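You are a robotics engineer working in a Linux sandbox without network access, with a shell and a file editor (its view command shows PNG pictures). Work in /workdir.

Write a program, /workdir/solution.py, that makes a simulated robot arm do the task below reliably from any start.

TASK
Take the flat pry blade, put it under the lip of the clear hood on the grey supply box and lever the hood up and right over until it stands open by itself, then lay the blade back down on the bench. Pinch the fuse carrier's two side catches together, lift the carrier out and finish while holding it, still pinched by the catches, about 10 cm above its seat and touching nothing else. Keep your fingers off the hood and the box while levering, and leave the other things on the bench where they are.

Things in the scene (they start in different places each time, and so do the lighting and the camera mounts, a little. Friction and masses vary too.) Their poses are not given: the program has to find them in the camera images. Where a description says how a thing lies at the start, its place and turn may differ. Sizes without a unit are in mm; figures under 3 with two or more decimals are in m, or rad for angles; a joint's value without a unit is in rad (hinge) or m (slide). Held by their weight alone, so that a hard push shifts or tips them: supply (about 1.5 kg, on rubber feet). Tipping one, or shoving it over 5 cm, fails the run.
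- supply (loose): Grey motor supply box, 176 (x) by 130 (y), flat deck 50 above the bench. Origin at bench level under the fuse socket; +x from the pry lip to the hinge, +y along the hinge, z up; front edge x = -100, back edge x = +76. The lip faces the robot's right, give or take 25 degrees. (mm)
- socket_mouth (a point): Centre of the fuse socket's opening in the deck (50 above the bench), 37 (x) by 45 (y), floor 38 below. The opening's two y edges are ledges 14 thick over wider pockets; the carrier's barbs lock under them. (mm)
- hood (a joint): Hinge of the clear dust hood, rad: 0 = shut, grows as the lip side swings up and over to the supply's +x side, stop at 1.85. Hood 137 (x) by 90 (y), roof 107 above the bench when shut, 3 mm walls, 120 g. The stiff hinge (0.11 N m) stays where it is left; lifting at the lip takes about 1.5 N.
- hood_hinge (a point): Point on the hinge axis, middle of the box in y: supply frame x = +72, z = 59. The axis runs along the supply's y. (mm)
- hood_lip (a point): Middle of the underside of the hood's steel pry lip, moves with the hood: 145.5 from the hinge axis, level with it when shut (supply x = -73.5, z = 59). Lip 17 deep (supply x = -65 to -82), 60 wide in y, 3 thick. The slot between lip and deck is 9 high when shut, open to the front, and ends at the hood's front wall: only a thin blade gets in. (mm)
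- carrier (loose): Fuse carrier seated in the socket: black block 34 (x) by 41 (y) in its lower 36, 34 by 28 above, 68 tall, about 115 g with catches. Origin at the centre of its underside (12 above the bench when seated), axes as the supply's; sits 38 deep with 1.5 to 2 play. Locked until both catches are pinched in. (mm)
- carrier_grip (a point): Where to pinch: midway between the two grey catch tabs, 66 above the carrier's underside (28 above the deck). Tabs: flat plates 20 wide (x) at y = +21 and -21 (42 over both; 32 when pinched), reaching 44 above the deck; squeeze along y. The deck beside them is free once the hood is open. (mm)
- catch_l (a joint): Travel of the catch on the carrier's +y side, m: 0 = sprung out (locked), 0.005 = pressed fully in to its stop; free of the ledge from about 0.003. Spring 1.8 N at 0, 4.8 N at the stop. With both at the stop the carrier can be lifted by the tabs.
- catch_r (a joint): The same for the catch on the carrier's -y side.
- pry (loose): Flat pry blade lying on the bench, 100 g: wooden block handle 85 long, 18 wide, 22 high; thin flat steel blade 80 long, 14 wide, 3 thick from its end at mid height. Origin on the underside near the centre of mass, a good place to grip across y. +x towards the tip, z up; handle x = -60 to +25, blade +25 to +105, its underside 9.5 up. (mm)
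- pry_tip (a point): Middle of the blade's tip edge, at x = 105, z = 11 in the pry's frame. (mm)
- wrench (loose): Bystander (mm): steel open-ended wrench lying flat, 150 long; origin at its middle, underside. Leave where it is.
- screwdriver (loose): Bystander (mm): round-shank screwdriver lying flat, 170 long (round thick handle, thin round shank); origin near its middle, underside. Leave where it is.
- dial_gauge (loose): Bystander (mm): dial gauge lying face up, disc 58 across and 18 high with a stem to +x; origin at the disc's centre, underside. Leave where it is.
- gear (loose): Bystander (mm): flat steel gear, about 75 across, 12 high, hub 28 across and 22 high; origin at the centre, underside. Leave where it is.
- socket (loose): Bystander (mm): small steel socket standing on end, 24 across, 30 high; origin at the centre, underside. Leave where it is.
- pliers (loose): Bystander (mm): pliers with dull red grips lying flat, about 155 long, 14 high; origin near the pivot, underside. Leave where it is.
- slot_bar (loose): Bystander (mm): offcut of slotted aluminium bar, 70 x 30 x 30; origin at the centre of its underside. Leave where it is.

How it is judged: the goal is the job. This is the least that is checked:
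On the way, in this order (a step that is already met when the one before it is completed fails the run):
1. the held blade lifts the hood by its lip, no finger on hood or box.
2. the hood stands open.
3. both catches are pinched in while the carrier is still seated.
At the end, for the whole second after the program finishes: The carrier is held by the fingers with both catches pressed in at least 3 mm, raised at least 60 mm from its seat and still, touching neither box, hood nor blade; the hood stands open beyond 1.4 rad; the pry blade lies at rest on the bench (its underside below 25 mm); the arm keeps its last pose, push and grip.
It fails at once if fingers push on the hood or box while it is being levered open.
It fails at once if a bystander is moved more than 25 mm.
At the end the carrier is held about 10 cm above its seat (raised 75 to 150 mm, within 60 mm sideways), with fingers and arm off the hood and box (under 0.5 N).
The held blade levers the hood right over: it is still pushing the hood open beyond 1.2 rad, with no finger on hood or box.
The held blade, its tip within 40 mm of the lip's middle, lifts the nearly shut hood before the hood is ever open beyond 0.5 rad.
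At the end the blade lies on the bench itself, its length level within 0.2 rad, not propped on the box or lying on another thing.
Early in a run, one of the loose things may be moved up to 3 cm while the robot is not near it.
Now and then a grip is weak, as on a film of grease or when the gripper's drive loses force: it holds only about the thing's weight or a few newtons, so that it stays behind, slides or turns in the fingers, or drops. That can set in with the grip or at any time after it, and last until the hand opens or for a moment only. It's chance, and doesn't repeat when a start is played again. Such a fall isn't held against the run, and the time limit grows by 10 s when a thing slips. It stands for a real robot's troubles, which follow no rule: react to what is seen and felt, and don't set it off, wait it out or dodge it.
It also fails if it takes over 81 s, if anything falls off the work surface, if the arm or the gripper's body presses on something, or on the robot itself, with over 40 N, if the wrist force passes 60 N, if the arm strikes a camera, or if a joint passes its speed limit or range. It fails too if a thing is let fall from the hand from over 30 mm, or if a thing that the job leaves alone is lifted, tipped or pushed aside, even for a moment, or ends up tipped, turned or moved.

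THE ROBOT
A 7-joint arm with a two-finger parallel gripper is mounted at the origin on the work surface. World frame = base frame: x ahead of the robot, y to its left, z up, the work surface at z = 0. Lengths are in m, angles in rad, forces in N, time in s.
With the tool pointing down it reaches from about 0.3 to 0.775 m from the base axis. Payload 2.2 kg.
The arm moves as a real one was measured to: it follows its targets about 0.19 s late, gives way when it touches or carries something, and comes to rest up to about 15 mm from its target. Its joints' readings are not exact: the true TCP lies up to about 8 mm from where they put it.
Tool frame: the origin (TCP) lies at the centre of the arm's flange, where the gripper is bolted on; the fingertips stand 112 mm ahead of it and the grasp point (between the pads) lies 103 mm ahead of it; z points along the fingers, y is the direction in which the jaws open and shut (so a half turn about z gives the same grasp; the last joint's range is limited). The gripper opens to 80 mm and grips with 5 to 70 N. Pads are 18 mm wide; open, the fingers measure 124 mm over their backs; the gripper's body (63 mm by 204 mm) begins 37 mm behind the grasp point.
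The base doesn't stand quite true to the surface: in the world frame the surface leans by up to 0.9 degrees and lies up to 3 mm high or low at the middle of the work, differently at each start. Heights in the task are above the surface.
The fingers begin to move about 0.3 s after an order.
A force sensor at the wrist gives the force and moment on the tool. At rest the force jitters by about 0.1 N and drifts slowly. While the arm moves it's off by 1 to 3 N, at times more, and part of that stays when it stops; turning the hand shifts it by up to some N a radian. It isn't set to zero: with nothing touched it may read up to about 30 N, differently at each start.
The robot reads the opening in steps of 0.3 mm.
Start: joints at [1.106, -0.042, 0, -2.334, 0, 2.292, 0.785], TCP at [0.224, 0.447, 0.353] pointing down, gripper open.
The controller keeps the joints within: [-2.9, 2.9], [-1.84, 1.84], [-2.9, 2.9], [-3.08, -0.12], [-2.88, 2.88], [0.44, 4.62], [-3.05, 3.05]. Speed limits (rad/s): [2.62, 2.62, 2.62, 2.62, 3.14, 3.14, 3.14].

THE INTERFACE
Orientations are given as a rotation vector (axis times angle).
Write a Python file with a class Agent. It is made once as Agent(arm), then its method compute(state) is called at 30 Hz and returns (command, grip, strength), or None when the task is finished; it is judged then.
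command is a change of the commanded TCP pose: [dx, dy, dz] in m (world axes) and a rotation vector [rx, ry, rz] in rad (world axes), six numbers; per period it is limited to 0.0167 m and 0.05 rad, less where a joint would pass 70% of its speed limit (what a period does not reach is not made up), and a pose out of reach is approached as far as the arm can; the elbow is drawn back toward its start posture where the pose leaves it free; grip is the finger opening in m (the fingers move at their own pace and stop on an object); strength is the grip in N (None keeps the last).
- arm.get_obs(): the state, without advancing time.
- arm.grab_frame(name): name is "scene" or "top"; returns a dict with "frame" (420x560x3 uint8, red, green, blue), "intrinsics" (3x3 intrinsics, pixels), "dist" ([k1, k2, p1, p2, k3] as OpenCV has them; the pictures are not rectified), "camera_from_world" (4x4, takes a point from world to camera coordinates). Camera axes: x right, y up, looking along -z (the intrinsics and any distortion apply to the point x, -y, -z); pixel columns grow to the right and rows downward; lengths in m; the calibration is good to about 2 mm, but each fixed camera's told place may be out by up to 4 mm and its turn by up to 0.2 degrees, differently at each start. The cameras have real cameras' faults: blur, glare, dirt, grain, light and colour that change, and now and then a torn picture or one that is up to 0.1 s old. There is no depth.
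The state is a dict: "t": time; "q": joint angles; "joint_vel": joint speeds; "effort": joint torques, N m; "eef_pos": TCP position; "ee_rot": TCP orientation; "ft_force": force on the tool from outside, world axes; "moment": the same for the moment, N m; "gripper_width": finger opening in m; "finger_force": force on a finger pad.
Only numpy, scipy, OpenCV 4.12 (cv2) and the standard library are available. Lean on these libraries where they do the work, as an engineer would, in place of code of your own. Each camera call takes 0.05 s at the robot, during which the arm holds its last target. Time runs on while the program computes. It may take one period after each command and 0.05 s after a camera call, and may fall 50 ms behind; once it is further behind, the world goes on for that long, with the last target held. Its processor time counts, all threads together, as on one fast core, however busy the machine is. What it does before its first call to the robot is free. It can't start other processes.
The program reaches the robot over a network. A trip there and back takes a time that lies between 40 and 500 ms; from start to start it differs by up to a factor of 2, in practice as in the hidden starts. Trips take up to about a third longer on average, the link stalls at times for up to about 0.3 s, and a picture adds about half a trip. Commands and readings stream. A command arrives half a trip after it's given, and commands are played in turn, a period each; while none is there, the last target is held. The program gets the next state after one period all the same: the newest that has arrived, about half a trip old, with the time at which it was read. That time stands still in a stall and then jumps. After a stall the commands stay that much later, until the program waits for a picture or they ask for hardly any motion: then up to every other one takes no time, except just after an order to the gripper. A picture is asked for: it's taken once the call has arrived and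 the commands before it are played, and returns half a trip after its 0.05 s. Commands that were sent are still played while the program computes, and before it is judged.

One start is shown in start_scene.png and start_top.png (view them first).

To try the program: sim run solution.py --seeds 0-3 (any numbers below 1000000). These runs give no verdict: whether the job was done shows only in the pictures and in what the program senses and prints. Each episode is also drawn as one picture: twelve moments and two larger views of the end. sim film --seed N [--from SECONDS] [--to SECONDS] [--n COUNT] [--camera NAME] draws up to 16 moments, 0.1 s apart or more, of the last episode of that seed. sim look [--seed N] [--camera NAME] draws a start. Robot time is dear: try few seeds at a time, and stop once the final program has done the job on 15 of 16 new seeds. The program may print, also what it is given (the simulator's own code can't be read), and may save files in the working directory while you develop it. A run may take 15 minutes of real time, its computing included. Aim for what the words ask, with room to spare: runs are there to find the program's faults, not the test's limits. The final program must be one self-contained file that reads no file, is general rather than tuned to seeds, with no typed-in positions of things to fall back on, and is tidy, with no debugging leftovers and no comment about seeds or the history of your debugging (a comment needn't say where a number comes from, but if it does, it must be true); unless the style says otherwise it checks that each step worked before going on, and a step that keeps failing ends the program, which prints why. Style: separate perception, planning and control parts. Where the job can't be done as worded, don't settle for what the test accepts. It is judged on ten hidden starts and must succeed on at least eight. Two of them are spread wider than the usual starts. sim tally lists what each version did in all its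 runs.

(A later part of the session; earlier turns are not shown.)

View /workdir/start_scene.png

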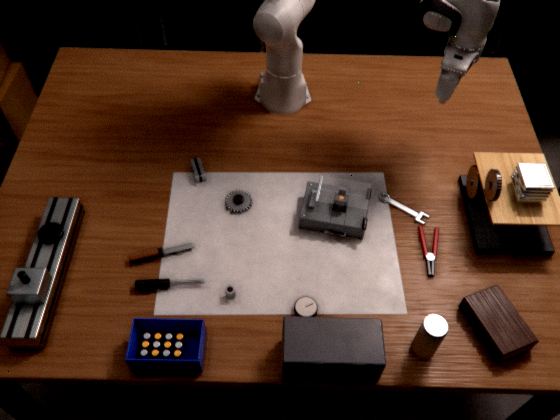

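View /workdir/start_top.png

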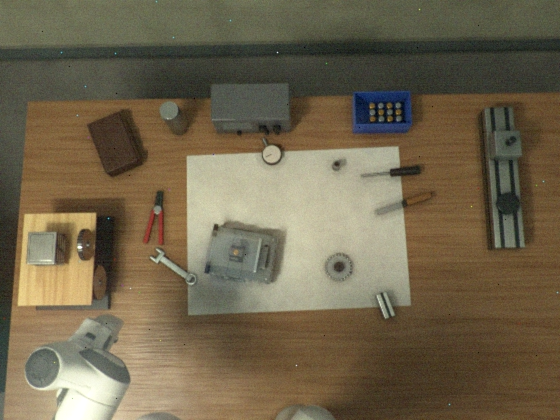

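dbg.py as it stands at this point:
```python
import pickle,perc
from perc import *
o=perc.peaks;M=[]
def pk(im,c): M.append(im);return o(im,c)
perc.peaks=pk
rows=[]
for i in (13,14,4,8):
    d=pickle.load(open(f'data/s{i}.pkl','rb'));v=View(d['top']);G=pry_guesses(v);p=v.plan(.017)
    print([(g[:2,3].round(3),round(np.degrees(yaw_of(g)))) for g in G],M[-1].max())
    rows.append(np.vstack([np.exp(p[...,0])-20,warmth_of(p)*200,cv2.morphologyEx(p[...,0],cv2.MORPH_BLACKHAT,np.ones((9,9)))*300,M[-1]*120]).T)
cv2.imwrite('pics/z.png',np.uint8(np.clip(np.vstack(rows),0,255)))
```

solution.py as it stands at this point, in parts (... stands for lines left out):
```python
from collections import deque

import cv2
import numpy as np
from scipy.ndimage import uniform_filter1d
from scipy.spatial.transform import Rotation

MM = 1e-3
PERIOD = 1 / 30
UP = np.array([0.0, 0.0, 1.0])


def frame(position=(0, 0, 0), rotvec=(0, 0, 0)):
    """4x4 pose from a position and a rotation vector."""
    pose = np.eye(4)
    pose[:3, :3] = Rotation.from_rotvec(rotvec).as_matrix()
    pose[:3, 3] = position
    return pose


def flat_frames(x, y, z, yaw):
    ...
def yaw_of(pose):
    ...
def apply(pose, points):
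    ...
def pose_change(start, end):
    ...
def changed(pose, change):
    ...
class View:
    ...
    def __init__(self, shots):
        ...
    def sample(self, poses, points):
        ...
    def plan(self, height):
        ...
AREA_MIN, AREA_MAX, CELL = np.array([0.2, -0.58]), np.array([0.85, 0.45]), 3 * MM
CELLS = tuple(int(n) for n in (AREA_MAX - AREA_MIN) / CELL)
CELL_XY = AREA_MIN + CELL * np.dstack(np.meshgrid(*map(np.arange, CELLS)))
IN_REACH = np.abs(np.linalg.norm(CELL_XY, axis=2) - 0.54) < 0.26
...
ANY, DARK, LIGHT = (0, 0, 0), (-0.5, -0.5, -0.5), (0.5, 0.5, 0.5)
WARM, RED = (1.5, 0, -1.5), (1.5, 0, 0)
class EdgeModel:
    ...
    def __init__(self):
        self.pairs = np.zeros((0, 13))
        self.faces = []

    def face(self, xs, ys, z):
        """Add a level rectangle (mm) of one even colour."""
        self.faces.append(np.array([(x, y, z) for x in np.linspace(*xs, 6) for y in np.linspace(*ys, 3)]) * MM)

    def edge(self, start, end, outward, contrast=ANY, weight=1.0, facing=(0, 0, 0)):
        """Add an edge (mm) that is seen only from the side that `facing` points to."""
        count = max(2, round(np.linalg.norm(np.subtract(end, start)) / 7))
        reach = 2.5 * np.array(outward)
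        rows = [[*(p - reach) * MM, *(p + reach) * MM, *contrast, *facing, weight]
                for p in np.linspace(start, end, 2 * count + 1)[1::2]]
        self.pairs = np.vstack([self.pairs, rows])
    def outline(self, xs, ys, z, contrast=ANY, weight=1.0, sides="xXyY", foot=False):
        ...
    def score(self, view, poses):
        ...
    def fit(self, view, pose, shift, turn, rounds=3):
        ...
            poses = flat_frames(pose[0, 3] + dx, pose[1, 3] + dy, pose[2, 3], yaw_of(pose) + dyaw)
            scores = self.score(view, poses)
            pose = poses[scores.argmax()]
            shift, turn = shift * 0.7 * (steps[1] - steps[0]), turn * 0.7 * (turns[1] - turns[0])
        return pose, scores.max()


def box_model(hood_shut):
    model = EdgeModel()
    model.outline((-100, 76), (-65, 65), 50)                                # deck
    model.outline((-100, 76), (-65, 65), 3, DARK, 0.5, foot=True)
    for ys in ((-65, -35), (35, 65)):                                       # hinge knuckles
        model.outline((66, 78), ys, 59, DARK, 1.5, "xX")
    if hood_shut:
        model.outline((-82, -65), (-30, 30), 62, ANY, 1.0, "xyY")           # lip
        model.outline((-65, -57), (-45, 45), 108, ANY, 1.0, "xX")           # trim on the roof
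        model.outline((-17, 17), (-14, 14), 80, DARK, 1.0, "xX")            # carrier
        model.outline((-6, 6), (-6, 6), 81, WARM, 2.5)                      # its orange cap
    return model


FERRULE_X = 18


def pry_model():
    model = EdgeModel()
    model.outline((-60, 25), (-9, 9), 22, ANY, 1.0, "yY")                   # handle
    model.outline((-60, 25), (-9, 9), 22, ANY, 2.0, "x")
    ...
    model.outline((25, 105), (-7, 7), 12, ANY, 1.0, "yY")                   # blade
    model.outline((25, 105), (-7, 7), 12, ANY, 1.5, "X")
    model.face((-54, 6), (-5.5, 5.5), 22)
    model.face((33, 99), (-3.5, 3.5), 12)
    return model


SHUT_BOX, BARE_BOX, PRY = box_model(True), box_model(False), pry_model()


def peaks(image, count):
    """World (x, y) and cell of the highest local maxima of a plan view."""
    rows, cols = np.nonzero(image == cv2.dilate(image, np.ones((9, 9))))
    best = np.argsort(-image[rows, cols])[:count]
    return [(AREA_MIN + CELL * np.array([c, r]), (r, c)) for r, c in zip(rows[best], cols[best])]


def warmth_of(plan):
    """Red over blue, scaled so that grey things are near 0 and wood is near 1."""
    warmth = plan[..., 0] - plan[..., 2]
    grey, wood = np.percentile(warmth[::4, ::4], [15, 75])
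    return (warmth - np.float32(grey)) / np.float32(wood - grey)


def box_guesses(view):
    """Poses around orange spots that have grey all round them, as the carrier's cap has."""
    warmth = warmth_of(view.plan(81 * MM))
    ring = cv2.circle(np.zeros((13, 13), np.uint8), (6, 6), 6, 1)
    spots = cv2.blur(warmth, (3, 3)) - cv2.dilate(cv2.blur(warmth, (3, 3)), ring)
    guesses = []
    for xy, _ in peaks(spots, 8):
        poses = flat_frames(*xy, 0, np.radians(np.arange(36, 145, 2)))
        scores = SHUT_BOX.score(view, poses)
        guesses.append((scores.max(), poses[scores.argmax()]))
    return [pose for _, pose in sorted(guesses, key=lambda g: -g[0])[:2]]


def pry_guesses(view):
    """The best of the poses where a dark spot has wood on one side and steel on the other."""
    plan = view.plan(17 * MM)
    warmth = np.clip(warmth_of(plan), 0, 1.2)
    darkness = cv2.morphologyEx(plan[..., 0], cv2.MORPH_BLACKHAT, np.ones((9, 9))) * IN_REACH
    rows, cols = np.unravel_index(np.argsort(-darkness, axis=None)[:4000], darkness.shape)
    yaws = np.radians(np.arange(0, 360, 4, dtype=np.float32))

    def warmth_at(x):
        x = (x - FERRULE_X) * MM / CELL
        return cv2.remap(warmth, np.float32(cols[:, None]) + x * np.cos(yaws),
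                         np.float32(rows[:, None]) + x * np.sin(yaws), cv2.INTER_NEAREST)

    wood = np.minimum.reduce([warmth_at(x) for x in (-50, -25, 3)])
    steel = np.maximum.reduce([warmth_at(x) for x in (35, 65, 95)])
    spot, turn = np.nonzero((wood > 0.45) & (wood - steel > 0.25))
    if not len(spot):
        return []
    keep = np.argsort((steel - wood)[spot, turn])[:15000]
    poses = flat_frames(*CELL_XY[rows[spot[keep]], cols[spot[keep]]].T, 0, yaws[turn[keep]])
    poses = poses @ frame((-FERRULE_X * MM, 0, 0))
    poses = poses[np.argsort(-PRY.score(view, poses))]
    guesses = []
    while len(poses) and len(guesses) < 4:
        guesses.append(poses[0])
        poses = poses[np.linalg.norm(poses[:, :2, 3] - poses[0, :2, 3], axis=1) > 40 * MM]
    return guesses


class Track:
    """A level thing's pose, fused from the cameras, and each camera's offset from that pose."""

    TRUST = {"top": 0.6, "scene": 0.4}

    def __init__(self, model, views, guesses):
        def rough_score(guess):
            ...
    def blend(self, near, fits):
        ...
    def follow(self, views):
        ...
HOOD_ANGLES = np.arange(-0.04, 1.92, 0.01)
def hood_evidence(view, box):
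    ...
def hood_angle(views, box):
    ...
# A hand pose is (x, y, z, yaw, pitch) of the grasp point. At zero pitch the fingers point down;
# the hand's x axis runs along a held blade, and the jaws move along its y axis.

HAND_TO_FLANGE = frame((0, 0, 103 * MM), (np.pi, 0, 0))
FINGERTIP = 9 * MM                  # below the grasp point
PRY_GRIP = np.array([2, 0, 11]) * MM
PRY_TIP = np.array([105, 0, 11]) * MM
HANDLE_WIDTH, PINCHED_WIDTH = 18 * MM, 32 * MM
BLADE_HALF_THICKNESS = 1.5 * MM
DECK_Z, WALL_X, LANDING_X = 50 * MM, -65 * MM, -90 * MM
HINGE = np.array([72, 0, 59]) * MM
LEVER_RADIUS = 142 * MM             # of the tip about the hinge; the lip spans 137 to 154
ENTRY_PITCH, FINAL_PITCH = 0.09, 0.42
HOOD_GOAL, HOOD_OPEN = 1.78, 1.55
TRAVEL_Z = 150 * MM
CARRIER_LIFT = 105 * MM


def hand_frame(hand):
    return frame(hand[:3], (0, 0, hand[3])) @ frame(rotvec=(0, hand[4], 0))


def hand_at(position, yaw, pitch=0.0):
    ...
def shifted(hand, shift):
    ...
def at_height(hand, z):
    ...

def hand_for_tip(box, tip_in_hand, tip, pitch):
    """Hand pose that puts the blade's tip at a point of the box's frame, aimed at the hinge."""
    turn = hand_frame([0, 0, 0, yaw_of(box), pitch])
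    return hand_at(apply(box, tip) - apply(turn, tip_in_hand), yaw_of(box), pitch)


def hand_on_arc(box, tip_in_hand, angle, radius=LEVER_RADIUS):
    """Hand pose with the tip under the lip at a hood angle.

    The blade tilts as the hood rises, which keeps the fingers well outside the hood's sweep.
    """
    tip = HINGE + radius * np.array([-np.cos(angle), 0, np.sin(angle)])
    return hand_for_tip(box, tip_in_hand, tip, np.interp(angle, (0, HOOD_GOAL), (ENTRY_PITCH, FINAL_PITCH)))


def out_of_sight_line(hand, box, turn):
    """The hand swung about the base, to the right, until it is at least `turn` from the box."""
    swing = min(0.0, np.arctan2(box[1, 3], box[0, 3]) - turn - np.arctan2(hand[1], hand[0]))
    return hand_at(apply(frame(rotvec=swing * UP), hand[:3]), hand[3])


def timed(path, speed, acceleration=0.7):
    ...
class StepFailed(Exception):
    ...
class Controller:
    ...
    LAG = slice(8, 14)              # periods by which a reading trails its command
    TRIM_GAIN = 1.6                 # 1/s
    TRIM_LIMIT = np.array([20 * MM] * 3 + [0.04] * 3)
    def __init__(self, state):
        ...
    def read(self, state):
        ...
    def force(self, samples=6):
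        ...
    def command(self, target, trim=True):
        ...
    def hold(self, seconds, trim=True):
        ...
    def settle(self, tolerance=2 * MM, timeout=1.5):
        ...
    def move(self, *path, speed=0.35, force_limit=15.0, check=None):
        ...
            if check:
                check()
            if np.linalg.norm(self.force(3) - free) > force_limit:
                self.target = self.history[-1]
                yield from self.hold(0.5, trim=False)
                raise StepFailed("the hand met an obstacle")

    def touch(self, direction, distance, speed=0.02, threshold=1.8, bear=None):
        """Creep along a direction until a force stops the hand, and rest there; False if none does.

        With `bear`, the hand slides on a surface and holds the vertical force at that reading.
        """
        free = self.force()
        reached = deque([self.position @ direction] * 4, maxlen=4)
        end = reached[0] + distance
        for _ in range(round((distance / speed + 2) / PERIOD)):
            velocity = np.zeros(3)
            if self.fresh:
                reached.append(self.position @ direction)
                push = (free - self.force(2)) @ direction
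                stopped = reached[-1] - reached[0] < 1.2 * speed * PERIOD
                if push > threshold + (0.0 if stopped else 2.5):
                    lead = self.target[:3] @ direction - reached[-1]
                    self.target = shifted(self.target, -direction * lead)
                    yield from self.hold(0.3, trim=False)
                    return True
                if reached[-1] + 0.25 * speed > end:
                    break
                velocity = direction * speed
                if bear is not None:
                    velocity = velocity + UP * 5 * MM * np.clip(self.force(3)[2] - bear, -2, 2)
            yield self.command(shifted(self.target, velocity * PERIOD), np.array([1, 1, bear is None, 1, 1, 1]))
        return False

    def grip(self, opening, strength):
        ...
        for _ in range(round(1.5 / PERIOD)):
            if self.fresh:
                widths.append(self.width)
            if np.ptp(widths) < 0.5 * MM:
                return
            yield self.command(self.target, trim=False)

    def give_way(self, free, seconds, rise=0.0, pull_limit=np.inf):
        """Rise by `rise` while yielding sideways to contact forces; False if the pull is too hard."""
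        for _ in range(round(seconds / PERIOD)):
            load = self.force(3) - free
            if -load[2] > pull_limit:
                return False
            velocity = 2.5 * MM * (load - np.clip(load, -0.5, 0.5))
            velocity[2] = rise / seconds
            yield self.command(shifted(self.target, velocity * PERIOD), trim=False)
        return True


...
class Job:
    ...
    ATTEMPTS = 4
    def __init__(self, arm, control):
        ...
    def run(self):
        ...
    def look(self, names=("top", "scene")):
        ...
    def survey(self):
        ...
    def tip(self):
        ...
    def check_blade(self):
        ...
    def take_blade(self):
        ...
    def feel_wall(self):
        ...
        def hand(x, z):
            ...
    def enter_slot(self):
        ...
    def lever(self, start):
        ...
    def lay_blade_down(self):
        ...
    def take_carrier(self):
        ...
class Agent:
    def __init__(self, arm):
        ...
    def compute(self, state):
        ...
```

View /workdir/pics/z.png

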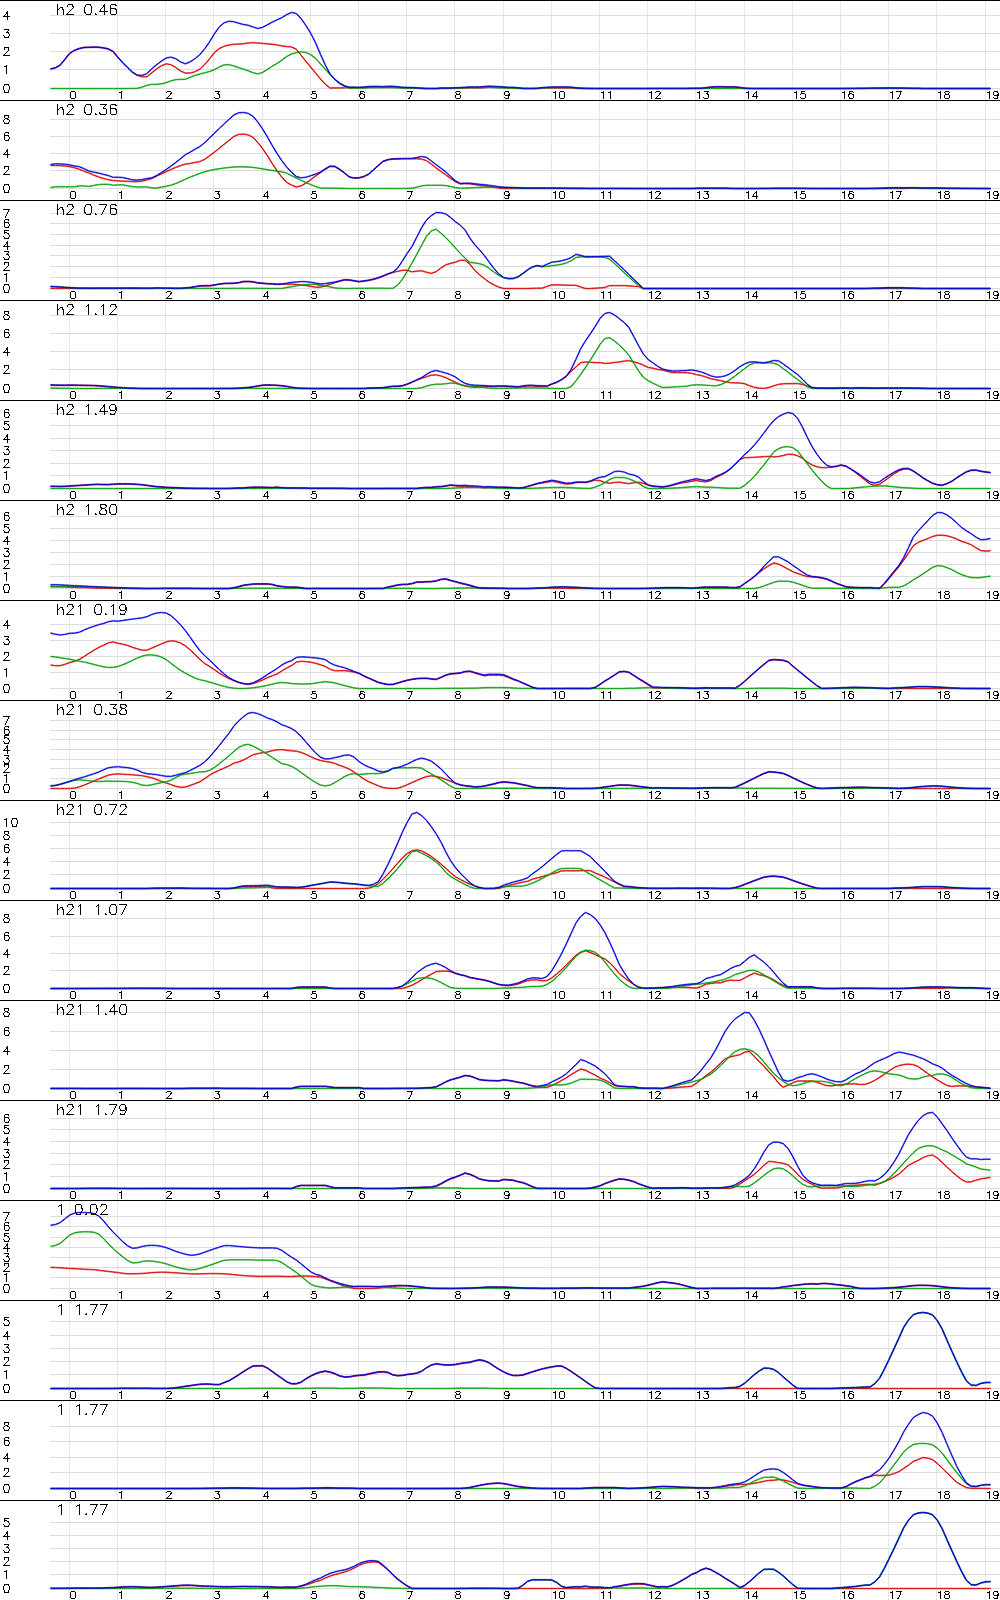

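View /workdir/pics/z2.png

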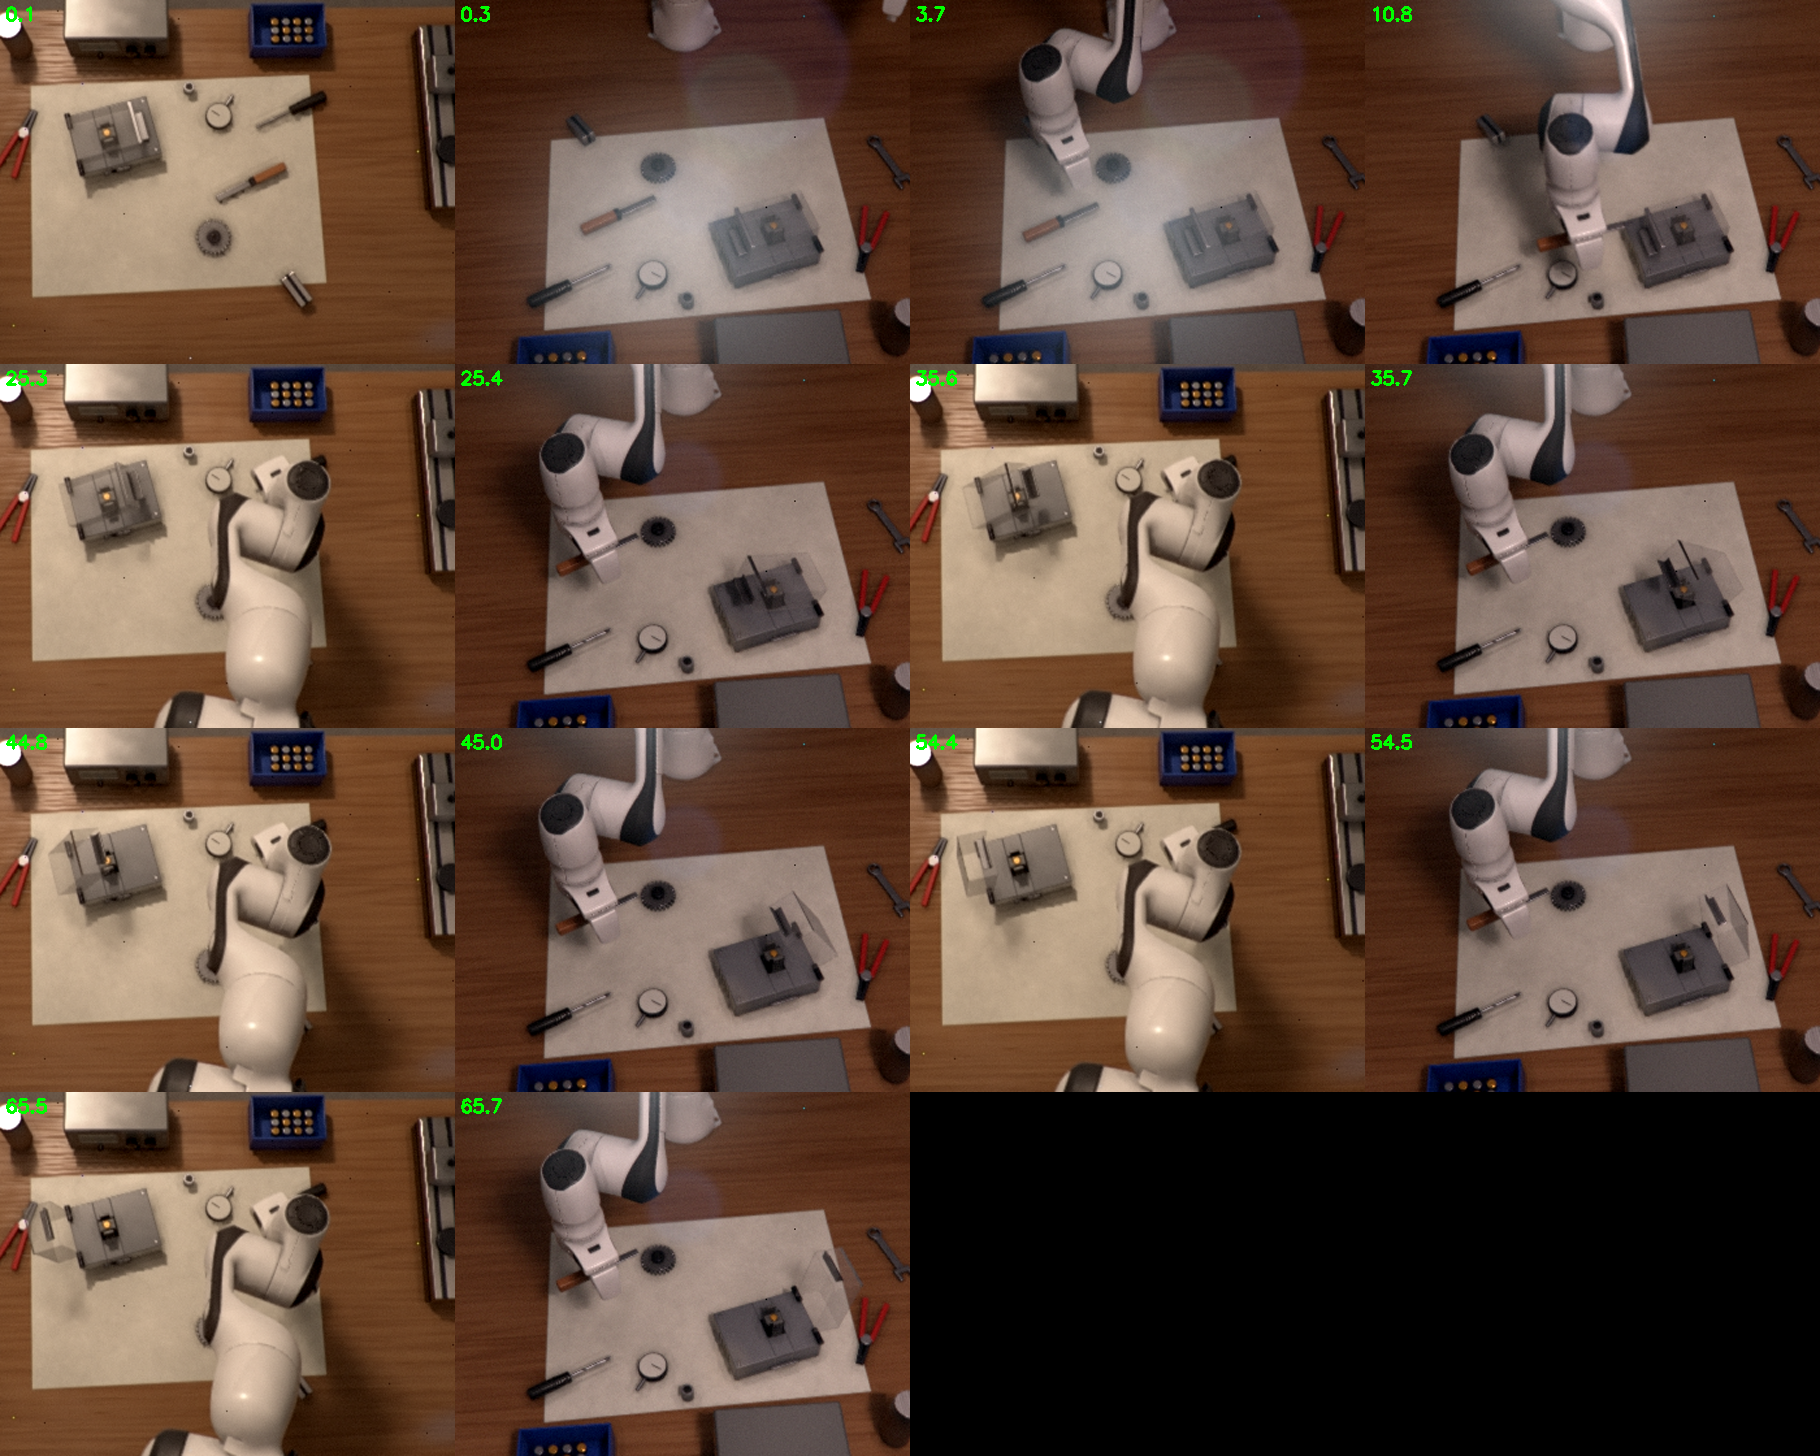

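```bash
cd /workdir; cat > p2.py <<'E'
class Track:
    """A level thing's pose, fused from the cameras, and each camera's offset from that pose."""

    TRUST = {"top": 0.6, "scene": 0.4}

    def __init__(self, model, views, guesses):
        def rough_score(guess):
            return sum(model.fit(view, guess, 18 * MM, 0.1, 1)[1] for view in views.values())

        guess = max(guesses, key=rough_score)
        fits = {name: model.fit(view, guess, 18 * MM, 0.1) for name, view in views.items()}
        self.model = model
        self.pose = self.blend(guess, fits)
        self.offsets = {name: (pose - self.pose)[:3, 3] for name, (pose, _) in fits.items()}
        self.scores = {name: score for name, (_, score) in fits.items()}
        self.score = np.mean(list(self.scores.values()))

    def blend(self, near, fits):
        weights = [self.TRUST[name] * max(score, 0.01) for name, (_, score) in fits.items()]
        local = [np.linalg.inv(near) @ pose for pose, _ in fits.values()]
        return near @ flat_frames(*np.average([[*p[:3, 3], yaw_of(p)] for p in local], 0, weights))[0]

    def seen_by(self, name):
        return frame(self.offsets[name]) @ self.pose

    def follow(self, views, shift=42 * MM, turn=0.25):
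        """Find the thing near its last pose; how far it has moved, or None if it is not there."""
        fits = {}
        for name, view in views.items():
            pose, score = self.model.fit(view, self.seen_by(name), shift, turn)
            if score > max(0.6 * self.scores[name], 0.7):
                fits[name] = frame(-self.offsets[name]) @ pose, score
        if not fits:
            return None
        before, self.pose = self.pose, self.blend(self.pose, fits)
        return np.linalg.norm((self.pose - before)[:3, 3])


def find_things(views):
    """Tracks of the box and of the blade, or None unless both are clearly seen."""
    tracks = []
    for model, guess in ((SHUT_BOX, box_guesses), (PRY, pry_guesses)):
        guesses = [pose for view in views.values() for pose in guess(view)]
        if not guesses:
            return None
        tracks.append(Track(model, views, guesses))
    box, pry = tracks
    for name, offset in box.offsets.items():        # the box measures the cameras' errors better
        pry.offsets[name] = np.clip(pry.offsets[name], offset - 3 * MM, offset + 3 * MM)
    return tracks if min(box.score, pry.score) > MIN_SCORE else None


def fit_in_space(model, views, offsets, candidates):
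    """Refine the best of some (x, y, z, yaw, pitch) rows against all views; its score and row."""
    steps = np.array(list(product((-1, 0, 1), repeat=5))) * [3 * MM, 3 * MM, 3 * MM, 0.04, 0.05]
    for scale in (1, 1, 1, 0.5, 0.5, 0.25, 0):
        poses = np.tile(np.eye(4), (len(candidates), 1, 1))
        poses[:, :3, :3] = Rotation.from_euler("ZY", candidates[:, 3:]).as_matrix()
        poses[:, :3, 3] = candidates[:, :3]
        scores = np.mean([model.score(view, frame(offsets[name]) @ poses) for name, view in views.items()], axis=0)
        best = candidates[scores.argmax()]
        candidates = best + scale * steps
    return scores.max(), best


def find_fallen_pry(views, offsets):
    """(x, y, z, yaw, pitch) of a blade that may lie on or lean against something, or None."""
    rise, turn, pitch = (a.reshape(-1, 1) for a in np.meshgrid(
        np.arange(0, 112, 7) * MM, np.linspace(-0.36, 0.36, 13), np.linspace(-0.6, 0.6, 9)))
    fits = []
    for name, view in views.items():
        for guess in pry_guesses(view):
            ray = (view.eye - guess[:3, 3]) / view.eye[2]
            candidates = np.hstack([guess[:3, 3] - offsets[name] + rise * ray, yaw_of(guess) + turn, pitch])
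            fits.append(fit_in_space(PRY, views, offsets, candidates))
    score, best = max(fits, key=lambda fit: fit[0], default=(0, None))
    return best if score > 0.8 * MIN_SCORE else None


def find_carrier(views, box):
    """(x, y, z, yaw, pitch) of a carrier that stands in the socket or on the deck, or None."""
    fits = []
    for name, view in views.items():
        rise, turn = (a.reshape(-1, 1) for a in np.meshgrid(np.arange(0, 42, 3) * MM, np.linspace(-0.4, 0.4, 9)))
        for xy in cap_spots(view):
            if np.linalg.norm(xy - box.pose[:2, 3]) < 90 * MM:
                seat = np.array([*xy, 12 * MM])
                places = seat - box.offsets[name] + rise * (view.eye - seat) / view.eye[2]
                candidates = np.hstack([places, yaw_of(box.pose) + turn, 0 * turn])
                fits.append(fit_in_space(CARRIER, views, box.offsets, candidates))
    score, best = max(fits, key=lambda fit: fit[0], default=(0, None))
    return best if score > MIN_SCORE and best[2] > 5 * MM else None


def hood_angle(views, box):
    """The angle at which bars show most clearly where the hood's lip and trim would be.

    It is only rough below 0.5 rad, where the bars move almost along the lines of sight.
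    """
    angles = np.arange(0, 1.9, 0.01)
    cos, sin = np.cos(angles), np.sin(angles)
    evidence = 0
    for radius, rise, half_length, half_width, weight in ((144, 2, 26, 12, 1.0), (134, 47, 40, 8, 0.6)):
        bars = flat_frames((72 - radius * cos + rise * sin) * MM, 0, (59 + radius * sin + rise * cos) * MM, 0)
        grid = np.array(list(product(np.linspace(-half_width, half_width, 9),
                                     np.linspace(-half_length, half_length, 9), [0]))) * MM
        for name, view in views.items():
            patch = view.sample(box.seen_by(name) @ bars, grid).reshape(len(angles), 9, 9, 3)
            left, right = patch[:, 2:7] - patch[:, :1], patch[:, 2:7] - patch[:, -1:]
            ridges = np.concatenate([np.minimum(left, right), -np.maximum(left, right)], axis=1)
            strength = np.percentile(ridges, 25, axis=2).clip(0).max(axis=(1, 2))
            evidence = evidence + weight * np.arcsinh(strength / 0.05)
    return angles[uniform_filter1d(evidence, 7).argmax()]


E
python3 - <<'E'
def rep(a,b):
    global s
    assert a in s,a
    s=s.replace(a,b)
s=open('p1.py').read()
rep("from collections import deque\n",'''"""Lever the supply's hood open with the pry blade, lay the blade down, and lift the fuse carrier out.

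Perception fits edge models of the things to both cameras' pictures. Planning turns their poses
into hand poses and paths. Control follows those and feels for contacts. The job at the end strings
the steps together; it finds the slot under the lip by touch, as the cameras are too coarse for it.
"""
from collections import deque
from itertools import product
''')
a=s.index("def box_model");b=s.index("FERRULE_X = 18")
s=s[:a]+'''def add_carrier(model, base):
    model.outline((-17, 17), (-14, 14), base + 68, DARK, 1.0, "xX")         # block
    model.outline((-6, 6), (-6, 6), base + 69, WARM, 2.5)                   # orange cap
    return model


def carrier_model():
    model = add_carrier(EdgeModel(), 0)
    model.outline((-17, 17), (-14, 14), 68, ANY, 0.5, "yY")
    model.outline((-10, 10), (-21, 21), 82, ANY, 1.0, "yY")                 # tabs
    return model


def box_model(hood_shut):
    model = EdgeModel()
    model.outline((-100, 76), (-65, 65), 50)                                # deck
    model.outline((-100, 76), (-65, 65), 3, DARK, 0.5, foot=True)
    for ys in ((-65, -35), (35, 65)):                                       # hinge knuckles
        model.outline((66, 78), ys, 59, DARK, 1.5, "xX")
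    if hood_shut:
        model.outline((-82, -65), (-30, 30), 62, ANY, 1.0, "xyY")           # lip
        model.outline((-65, -57), (-45, 45), 108, ANY, 1.0, "xX")           # trim on the roof
    return add_carrier(model, 12)


'''+s[b:]
rep("SHUT_BOX, BARE_BOX, PRY = box_model(True), box_model(False), pry_model()","SHUT_BOX, BARE_BOX, PRY, CARRIER = box_model(True), box_model(False), pry_model(), carrier_model()\nMIN_SCORE = 0.95")
rep("(0, 0, 0))\n        return self\n","(0, 0, 0))\n")
a=s.index("def peaks");b=s.index("def warmth_of");s=s[:a]+s[b:]
rep('''def box_guesses(view):
    """Poses around orange spots that have grey all round them, as the carrier's cap has."""
    warmth = warmth_of(view.plan(81 * MM))
    ring = cv2.circle(np.zeros((13, 13), np.uint8), (6, 6), 6, 1)
    spots = cv2.blur(warmth, (3, 3)) - cv2.dilate(cv2.blur(warmth, (3, 3)), ring)
    guesses = []
    for xy, _ in peaks(spots, 8):
''','''def cap_spots(view):
    """Places of orange spots that have grey all round them, as the carrier's cap has."""
    warmth = cv2.blur(warmth_of(view.plan(81 * MM)), (3, 3))
    spots = warmth - cv2.dilate(warmth, cv2.circle(np.zeros((13, 13), np.uint8), (6, 6), 6, 1))
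    peaks = (spots == cv2.dilate(spots, np.ones((9, 9)))) & IN_REACH
    return CELL_XY[peaks][np.argsort(-spots[peaks])[:8]]


def box_guesses(view):
    """The best poses of the box around those spots, with its lip towards the robot's right."""
    guesses = []
    for xy in cap_spots(view):
''')
open('p1.py','w').write(s)

s=open('p3.py').read()
a=s.index("    def give_way");b=s.index("class Agent")
s=s[:a]+'''    def give_way(self, free, seconds, rise=0.0, force_limit=np.inf, check=None):
        """Rise or sink while yielding sideways to contacts; False if the way is blocked."""
        for _ in range(round(seconds / PERIOD)):
            load = self.force(3) - free
            if -np.sign(rise) * load[2] > force_limit:
                self.target = at_height(self.target, self.position[2])
                return False
            if check:
                check()
            velocity = 4 * MM * np.clip(load - np.clip(load, -0.6, 0.6), -4, 4)
            velocity[2] = rise / seconds
            yield self.command(shifted(self.target, velocity * PERIOD * self.fresh), trim=False)
        return True


# ---------------------------------------------------------------------- task

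class Job:
    """The steps of the task, each checked, and tried again if its check fails."""

    ATTEMPTS = 4

    def __init__(self, arm, control):
        self.arm, self.control = arm, control
        self.box = self.pry = None      # tracks, as the cameras see them
        self.bench_z = 0.0              # the bench's height as the fingertips felt it
        self.felt_box = None            # the box's pose as the blade's tip felt it
        self.rest = None                # hand pose at which the blade was first picked up
        self.tip_in_hand = None
        self.held_width = None
        self.blade_lost = False
        self.hood = None                # the hood's angle, once the blade has been under the lip
        self.socket_exit = None         # hand pose at which the carrier left the socket

    def run(self):
        yield from self.retry("find the box and the blade", self.survey)
        yield from self.retry("open the hood", self.open_hood, self.recover_blade)
        yield from self.retry("lay the blade down", self.put_blade_away, self.recover_blade)
        yield from self.retry("lift the carrier", self.lift_carrier, self.recover_carrier)
        print(f"Done after {self.control.time:.1f} s: hood at {self.hood:.2f} rad, blade down, carrier held.")

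    def retry(self, aim, step, recover=None):
        for attempt in range(self.ATTEMPTS):
            try:
                if attempt and recover:
                    yield from recover()
                yield from step()
                return
            except StepFailed as failure:
                print(f"{self.control.time:.1f} s, trying to {aim}: {failure}")
        raise StepFailed(f"could not {aim} in {self.ATTEMPTS} attempts")

    # Looking

    def look(self, names=("top", "scene"), shots=1):
        return {name: View([self.arm.grab_frame(name) for _ in range(shots)]) for name in names}

    def survey(self):
        things = find_things(self.look())
        yield from self.control.hold(PERIOD)
        if things is None:
            raise StepFailed("they are not clear in the pictures")
        self.box, self.pry = things

    def confirm(self, track):
        """Update a track from the scene camera, which the arm does not block, until it holds still."""
        for _ in range(4):
            moved = track.follow(self.look(["scene"]))
            print('confirm', moved)  # DEV
            if moved is not None and moved < 4 * MM:
                return True
        return moved is not None

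    def stand_aside(self):
        """Take the empty hand to where it hides nothing from either camera."""
        control = self.control
        yield from control.move(at_height(control.target, ASIDE[2]), ASIDE)
        yield from control.hold(0.2)

    def measure_hood(self):
        views = self.look()
        moved = self.box.follow(views, 12 * MM, 0.1)
        self.hood = hood_angle(views, self.box)
        print('hood', self.hood, moved)  # DEV

    # The blade

    def holding(self):
        return self.control.opening == 0 and self.control.width > 2 * MM

    def check_blade(self):
        if abs(self.control.width - self.held_width) > 2.5 * MM:
            self.blade_lost = not self.holding() and self.control.position[2] > self.rest[2] + 60 * MM
            raise StepFailed("the blade's handle slipped from the fingers")

    def find_blade(self):
        """The hand pose for gripping the blade, and whether the blade lies flat on the bench."""
        control = self.control
        if not self.blade_lost:
            lookout = lookout_for(self.pry.pose)
            yield from control.move(at_height(control.target, max(control.target[2], lookout[2])),
                                    at_height(lookout, max(control.target[2] - 70 * MM, lookout[2])), lookout)
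            yield from control.hold(0.15)
            self.blade_lost = not self.confirm(self.pry)
        if self.blade_lost:
            yield from self.stand_aside()
            found = find_fallen_pry(self.look(), self.box.offsets)
            print('fallen', found)  # DEV
            if found is None:
                raise StepFailed("the blade is not to be seen")
            if found[2] > 9 * MM or abs(found[4]) > 0.12:
                return hand_at(apply(hand_frame(found), PRY_GRIP) + self.bench_z * UP, *found[3:]), False
            self.pry.pose = flat_frames(*found[:2], 0, found[3])[0]
            self.blade_lost = False
        return hand_at(apply(self.pry.pose, PRY_GRIP) + self.bench_z * UP, yaw_of(self.pry.pose)), True

    def take_blade(self, hand, flat):
        """Grip the handle. A blade that lies flat is gripped just above where the bench is felt."""
        control = self.control
        control.opening = PRY_OPENING
        normal = hand_frame(hand)[:3, 2]
        above = shifted(hand, 75 * MM * normal)
        if np.linalg.norm((above - control.target)[:2]) > 100 * MM:
            yield from control.move(at_height(above, control.target[2]), shifted(above, 30 * MM * UP))
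        yield from control.move(above, shifted(hand, 38 * MM * normal), speed=0.14, force_limit=8)
        yield from control.settle(3 * MM)
        touched = yield from control.touch(-normal, (62 if flat else 38) * MM, 0.028, 2.5)
        if flat:
            level = control.position[2] - FINGERTIP
            if not touched or level > (15 * MM if self.rest is None else self.bench_z + 10 * MM):
                raise StepFailed("the fingers did not come down on the bench beside the handle")
        if touched:
            yield from control.move(shifted(control.target, 4 * MM * normal), speed=0.03)
        yield from control.grip(0.0, 70.0)
        if not 16 * MM < control.width < 24 * MM:
            raise StepFailed("the fingers did not close on the handle")
        self.held_width = control.width
        tip = apply(control.pose, PRY_TIP - PRY_GRIP)
        if flat:
            tip[2] = level + PRY_TIP[2]
        self.tip_in_hand = apply(np.linalg.inv(control.pose), tip)
        self.tip_in_hand[0] += (hand[:3] - control.position) @ control.pose[:3, 0]
        if self.rest is None:
            self.bench_z = level if flat else 0.0
            self.rest = hand_at(apply(self.pry.pose, PRY_GRIP) + self.bench_z * UP, yaw_of(self.pry.pose))
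        print('bench', self.bench_z, self.tip_in_hand, control.width, control.finger_force, control.time)  # DEV
        yield from control.move(shifted(control.target, 100 * MM * normal), speed=0.2, check=self.check_blade)

    def lay_blade_down(self):
        """Set the blade on the bench where it first lay; a light grip lets it turn level."""
        control = self.control
        yield from control.move(at_height(self.rest, TRAVEL_Z), at_height(self.rest, 110 * MM), speed=0.25)
        control.strength = 20.0
        yield from control.move(shifted(self.rest, 18 * MM * UP), speed=0.1, force_limit=20)
        yield from control.hold(0.3)
        if not (yield from control.touch(-UP, 40 * MM, 0.025, 5.0)):
            raise StepFailed("the bench was not felt under the blade")
        print('down', control.position - self.rest[:3], control.time)  # DEV
        self.blade_lost = not self.holding()
        self.pry.pose = flat_frames(*self.rest[:2], 0, self.rest[3])[0]
        yield from control.grip(40 * MM, 20.0)

    def withdraw(self, check=None):
        """Draw the blade back from the box, and carry it to where both cameras see the hood."""
        control = self.control
        if control.target[4] != 0:
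            back = shifted(control.target, control.pose[:3, :3] @ (-45 * MM, 0, 6 * MM))
            yield from control.move(back, speed=0.12, check=check)
        lookout = out_of_sight_line(at_height(self.rest, TRAVEL_Z + 20 * MM), self.box.pose)
        yield from control.move(at_height(control.target, max(control.target[2], TRAVEL_Z)), lookout, check=check)
        if self.hood is not None:
            yield from control.hold(0.1)
            self.measure_hood()

    def recover_blade(self):
        """Free the hand, so that the blade can be gripped afresh."""
        control = self.control
        if control.position[2] < self.bench_z + 30 * MM or not self.holding():
            yield from control.grip(PRY_OPENING, 20.0)
            if self.hood is not None and self.blade_lost:
                yield from self.stand_aside()
                self.measure_hood()
        else:
            yield from self.withdraw()
            yield from self.lay_blade_down()

    def put_blade_away(self):
        if self.holding():
            yield from self.lay_blade_down()
        hand, flat = yield from self.find_blade()
        if not flat:
            yield from self.take_blade(hand, flat)
            raise StepFailed("the blade lay propped up and was picked up again")

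    # The hood

    def open_hood(self):
        if self.hood is not None and self.hood > HOOD_OPEN:
            return
        yield from self.take_blade(*(yield from self.find_blade()))
        if self.hood is None:
            yield from self.feel_wall()
        if self.hood is None or self.hood < 0.65:
            start = -0.05
            radius = yield from self.enter_slot()
        else:
            start, radius = self.hood - 0.4, LIP_RADIUS
            yield from self.reach_under_lip(start)
        self.hood, self.box.model = start, BARE_BOX
        arc = [hand_on_arc(self.felt_box, self.tip_in_hand, angle, radius)
               for angle in np.linspace(start, HOOD_GOAL, 60)]
        yield from self.control.move(*arc, speed=0.055, force_limit=10, check=self.check_blade)
        yield from self.control.hold(0.2)
        yield from self.withdraw(self.check_blade)
        if self.hood < HOOD_OPEN:
            self.measure_hood()
        if self.hood < HOOD_OPEN:
            raise StepFailed(f"the hood stands at only {self.hood:.2f} rad")

    def tip(self):
        """The blade's tip in the frame of the felt box."""
        return apply(np.linalg.inv(self.felt_box) @ self.control.pose, self.tip_in_hand)

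    def tip_to(self, x, z):
        return hand_for_tip(self.felt_box, self.tip_in_hand, (x, 0, z), ENTRY_PITCH)

    def feel_wall(self):
        """Touch the hood's front wall above the lip, to learn how far ahead of the tip the box is."""
        control = self.control
        self.felt_box = frame(self.bench_z * UP) @ self.box.pose
        yield from control.move(self.tip_to(-135 * MM, 105 * MM), speed=0.3, check=self.check_blade)
        if not self.confirm(self.box):
            raise StepFailed("the box is not where it was")
        self.felt_box = frame(self.bench_z * UP) @ self.box.pose
        yield from control.move(self.tip_to(-105 * MM, 82 * MM), self.tip_to(-86 * MM, 82 * MM),
                                speed=0.08, force_limit=6, check=self.check_blade)
        yield from control.settle(4 * MM)
        touched = yield from control.touch(self.felt_box[:3, 0], 42 * MM, check=self.check_blade)
        error = self.tip()[0] - WALL_X
        print('wall', self.tip(), control.time)  # DEV
        if not touched or abs(error) > 16 * MM:
            raise StepFailed("the blade did not meet the hood's front wall")
        self.felt_box = self.felt_box @ frame((error, 0, 0))

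    def enter_slot(self):
        """Land the tip on the deck and slide it under the lip; the radius to lever at."""
        control = self.control
        if self.hood is not None:
            yield from control.move(self.tip_to(-115 * MM, 100 * MM), speed=0.3, check=self.check_blade)
        yield from control.move(self.tip_to(LANDING_X, 76 * MM), speed=0.07, check=self.check_blade)
        yield from control.settle(3 * MM)
        free = control.force()
        touched = yield from control.touch(-UP, self.tip()[2] - DECK_Z + 19 * MM, threshold=1.5, check=self.check_blade)
        error = self.tip()[2] - BLADE_HALF_THICKNESS - DECK_Z
        print('deck', self.tip(), control.time)  # DEV
        if not touched or error > 14 * MM:
            raise StepFailed("the blade did not meet the deck")
        self.felt_box = self.felt_box @ frame((0, 0, error))

        shut = self.hood is None        # only a shut hood's wall is sure to stop the tip
        end = WALL_X + 11 * MM if shut else HINGE[0] - LIP_RADIUS
        touched = yield from control.touch(self.felt_box[:3, 0], end - self.tip()[0], threshold=2.5,
                                           bear=free[2] + 1.2, check=self.check_blade)
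        error = self.tip()[0] - WALL_X
        print('slot', self.tip(), control.time)  # DEV
        if not touched and not shut:
            return LIP_RADIUS
        if not touched or abs(error) > 7 * MM:
            raise StepFailed("the blade did not slide to the end of the slot")
        self.felt_box = self.felt_box @ frame((np.clip(error, -2 * MM, None), 0, 0))
        return LEVER_RADIUS

    def reach_under_lip(self, angle):
        """Bring the tip into the gap under a hood that stands part open."""
        for radius, speed in ((LIP_RADIUS + 55 * MM, 0.3), (LIP_RADIUS, 0.08)):
            hand = hand_on_arc(self.felt_box, self.tip_in_hand, angle, radius)
            yield from self.control.move(at_height(self.control.target, max(self.control.target[2], hand[2])), hand,
                                         speed=speed, check=self.check_blade)
            yield from self.control.settle(3 * MM)

    # The carrier

    def seat(self):
        """Hand pose for pinching the seated carrier."""
        return hand_at((*self.box.pose[:2, 3], self.felt_box[2, 3] + SEAT_Z + CARRIER_GRIP[2]), yaw_of(self.box.pose))

    def check_carrier(self):
        if self.control.width > PINCHED_WIDTH + 1.5 * MM:
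            raise StepFailed("the catches are not pinched in")
        if self.control.width < PINCHED_WIDTH - 7 * MM:
            raise StepFailed("the carrier is not between the fingers")

    def reach_carrier(self, hand):
        control = self.control
        control.opening = 76 * MM
        normal = hand_frame(hand)[:3, 2]
        above = shifted(hand, 75 * MM * normal)
        yield from control.move(at_height(control.target, max(control.target[2], above[2])), above,
                                shifted(hand, 42 * MM * normal), speed=0.3)
        yield from control.settle(4 * MM)
        yield from control.move(hand, speed=0.05, force_limit=5)
        yield from control.settle(3 * MM, 0.6)

    def lift_carrier(self):
        control = self.control
        if self.socket_exit is None:
            yield from self.reach_carrier(self.seat())
            self.socket_exit = self.seat()
        free = control.force()
        control.opening, control.strength = 0.0, PINCH_FORCE
        yield from control.give_way(free, 1.8)
        print('pinch', control.width, control.finger_force, control.position - self.seat()[:3], control.time)  # DEV
        for rise in (30 * MM, 22 * MM):
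            self.socket_exit = np.array([*control.position, *control.target[3:]])
            if not (yield from control.give_way(free, rise / 0.028, rise, 8.0, self.check_carrier)):
                raise StepFailed("the carrier is stuck in its socket")
        yield from control.move(shifted(self.seat(), CARRIER_LIFT * UP), speed=0.08, check=self.check_carrier)
        yield from control.hold(0.3)
        yield from control.hold(0.6, trim=False)
        self.check_carrier()
        print('end', control.width, control.finger_force, control.force() - free, control.position - self.seat()[:3])  # DEV

    def recover_carrier(self):
        """Set a poorly held carrier back down and let go of it, or go after one that was lost."""
        control = self.control
        if self.holding():
            height = control.position[2] - self.seat()[2]
            if height > 30 * MM:
                height = 46 * MM
                yield from control.move(at_height(self.socket_exit, self.seat()[2] + height), speed=0.08)
                yield from control.settle(1 * MM, 2.0)
            if height > 3 * MM:
                yield from control.give_way(control.force(), height / 0.025 + 0.3, -height - 8 * MM, 4.0)
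            if self.holding():
                yield from control.grip(54 * MM, PINCH_FORCE)
                return
        yield from self.stand_aside()
        found = find_carrier(self.look(), self.box)
        print('carrier', found, self.seat())  # DEV
        if found is None:
            raise StepFailed("the carrier does not stand in the socket or on the deck")
        hand = hand_at(apply(hand_frame(found), CARRIER_GRIP) + self.felt_box[2, 3] * UP, found[3])
        if found[2] < DECK_Z - 8 * MM:      # the socket keeps it square to the box
            hand[3] = self.seat()[3]
        yield from self.reach_carrier(hand)
        self.socket_exit = hand


'''+s[b:]
rep("bear=None):","bear=None, check=None):")
rep("            velocity = np.zeros(3)\n","            if check:\n                check()\n            velocity = np.zeros(3)\n")
rep("HANDLE_WIDTH, PINCHED_WIDTH = 18 * MM, 32 * MM","PRY_OPENING = 50 * MM")
rep("CARRIER_LIFT = 105 * MM","""ASIDE = np.array([0.16, -0.42, 0.25, 0.6, 0.0])
SEAT_Z, CARRIER_LIFT = 12 * MM, 106 * MM
CARRIER_GRIP = np.array([0, 0, 65]) * MM
PINCHED_WIDTH, PINCH_FORCE = 32 * MM, 12.0""")
rep("LEVER_RADIUS = 142 * MM             # of the tip about the hinge; the lip spans 137 to 154","LIP_RADIUS = 145 * MM               # about the hinge; the lip spans 137 to 154\nLEVER_RADIUS = 142 * MM             # for the tip, when it has just felt the end of the slot")
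rep("angle, radius=LEVER_RADIUS","angle, radius")
rep('''def out_of_sight_line(hand, box, turn):
    """The hand swung about the base, to the right, until it is at least `turn` from the box."""''','''def lookout_for(pry):
    """Hand pose close above the blade that leaves it in sight of the scene camera."""
    return hand_at(pry[:3, 3] + (-50 * MM, 0, 130 * MM), yaw_of(pry))


def out_of_sight_line(hand, box):
    """The hand swung to the right about the base until the arm leaves the box in sight from above."""''')
rep("- turn - np","- 0.55 - np")
open('p3.py','w').write(s)
E
cat > go.sh <<'E'
cat p1.py p2.py p3.py | grep -v '# DEV' > solution.py; cat p1.py p2.py p3.py devtail.py > dev.py
for i in "$@"; do sim run dev.py --seeds $i | grep -v '^1 run\|printed:' | sed 's/(forces.*limit)//'; mv data/last.pkl data/r$i.pkl; done
E
sh go.sh
cat > t2.py <<'E'
import solution as S,pickle,time;from solution import *
np.set_printoptions(precision=1,suppress=True,linewidth=200)
D=[pickle.load(open(f'data/s{i}.pkl','rb')) for i in range(24)];VV=[{n:View(d[n][:1]) for n in('top','scene')} for d in D]
TT=[find_things(V) for V in VV]
def var(k):
    m=pry_model()
    if k&1:m.outline((-60,12),(-9,9),0,WARM,.7,"yY",foot=True)
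    if k&2:m.outline((12,25),(-9,9),0,DARK,1,"yY",foot=True)
    if k&4:m.outline((-60,12),(-9,9),22,RED,.4,"yY",foot=True)
    return m
for k in range(8):
    m=var(k);R=[]
    for V,(b,p) in zip(VV,TT):
        t=m.fit(V['top'],p.pose,.018,.1)[0];s,sc=m.fit(V['scene'],p.pose,.024,.2)
        R.append([*((t-s)[:2,3]-(b.offsets['top']-b.offsets['scene'])[:2])*1e3,np.degrees(yaw_of(t)-yaw_of(s)),sc*10])
    print(k,np.mean(R,0),np.std(R,0),np.min(R,0),np.max(R,0))
for V,(b,p) in zip(VV,TT):
    t=time.time();f=find_fallen_pry(V,b.offsets);t=time.time()-t;c=find_carrier(V,b)
    print(None if f is None else (f-[*p.pose[:3,3],yaw_of(p.pose),0])*[1e3,1e3,1e3,57,57],round(t,2),None if c is None else (c-[*b.pose[:3,3],yaw_of(b.pose),0])*[1e3,1e3,1e3,57,57])
E
OMP_NUM_THREADS=1 python3 t2.py
```

```text
0 [-1.  -1.1 -0.5 15.1] [4.8 1.6 1.5 2.3] [-15.9  -4.8  -3.   10.8] [ 6.3  2.   2.2 22.2]
1 [-0.8 -1.  -0.3 13.9] [4.8 1.7 1.5 2.3] [-15.5  -4.8  -3.1  10. ] [ 5.9  2.   3.5 21. ]
2 [-1.1 -1.2 -0.6 15.2] [4.8 1.6 1.4 2.3] [-15.9  -4.8  -3.4  10.9] [ 5.9  2.   2.  22.2]
3 [-0.8 -1.  -0.4 14. ] [4.8 1.7 1.5 2.3] [-15.5  -4.8  -3.1  10.1] [ 5.9  2.   3.5 21.1]
4 [-1.  -1.2 -0.5 15.1] [4.8 1.6 1.4 2.2] [-15.5  -4.8  -2.9  10.9] [ 6.3  2.   2.  21.7]
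5 [-0.2 -1.  -0.4 14. ] [3.7 1.7 1.5 2.2] [-8.9 -4.8 -3.1 10.1] [ 6.3  2.   3.2 20.6]
6 [-1.1 -1.2 -0.6 15.2] [4.7 1.6 1.4 2.2] [-15.1  -4.8  -3.4  11. ] [ 5.9  2.   2.2 21.7]
7 [-0.2 -1.  -0.4 14.1] [3.7 1.7 1.4 2.2] [-8.9 -4.8 -3.1 10.2] [ 5.9  2.   3.2 20.6]
[-3.5 -0.3 -6.  -0.6 -2.1] 0.53 [-0.6 -2.7 12.8 -2.3  1.4]
[ 1.5 -0.2  1.5 -0.2 -2.1] 0.55 [-1.1  4.5 12.7  1.7 -2.9]
[-1.8 -1.3 -9.   0.1 -0.7] 0.65 [-0.6  2.1  9.8 -2.8 -2.1]
[-1.  -0.1 -1.5  0.8  2.9] 0.71 None
[ -0.2  -0.7 -12.8  -2.3  -3.6] 0.65 [ 3.4  1.4 15.7  8.6 -0.7]
[-1.1 -1.7 -9.  -0.3 -1.4] 0.66 [ 0.9  2.5 13.5 -4.6 -2.9]
[-0.4 -0.5 -2.3 -0.1  0. ] 0.59 [ -7.4  -6.6   9.  -29.1   6.4]
[-0.5  0.5 -3.8 -0.6 -3.6] 0.83 [-3.4 -6.  10.5  1.7  3.6]
[1.3 0.1 6.2 0.3 2.1] 0.78 [ 5.4 -5.3 17.9  5.1  6.4]
[-0.   0.6  3.3  0.3  2.1] 0.78 [-1.7  2.8  9.   1.7 -1.4]
[ 0.4 -0.1  0.   0.   0.7] 0.76 [ 2.9  1.  15.7 -1.7 -2.1]
[1.7 1.  3.8 0.  0. ] 0.73 [ 0.1 -4.  12.7 12.   4.3]
[ 0.5  0.5  0.8 -0.1 -0.7] 0.65 [-1.3 -1.2 12.  -0.6  0. ]
[-1.1  1.4 -3.8 -0.2 -3.6] 0.62 [-2.1 -1.3  9.8 -1.7  0.7]
[-0.7  0.9 -0.8 -0.5 -2.1] 0.6 [-1.8  5.4 12.  -0.6 -2.9]
[-0.6  0.5 -3.  -0.4 -2.9] 0.5 [-0.6 -0.6 11.2 -2.9  0.7]
[ 0.1  1.6 -0.8 -1.6 -2.1] 0.95 [-2.1  2.9  9.8  5.7 -1.4]
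[-0.4 -0.  -2.3 -0.2 -1.4] 0.85 [ 1.7  6.1 13.5 -5.1 -5. ]
[-0.8 -1.5 -6.   0.1  0. ] 0.67 [-5.6 -2.7  6.  -4.   2.9]
[-0.7 -0.5 -2.3 -0.2  0. ] 0.57 [-0.7  2.  12.  -6.3 -2.9]
[ 0.9  1.9  7.  -0.1  0.7] 0.62 [ 0.1  8.5 11.2 -8.5 -7.1]
[ 1.2 -0.3  3.8  0.6 -0.7] 0.69 [-2.1  4.1  9.8  4.  -2.9]
[1.9 2.3 7.8 0.1 0. ] 0.69 [ 0.4  4.3 14.2 -2.9 -5. ]
[1.  1.  3.3 0.2 0. ] 0.62 [ 1.   2.9 11.2 -8.5 -4.3]
```

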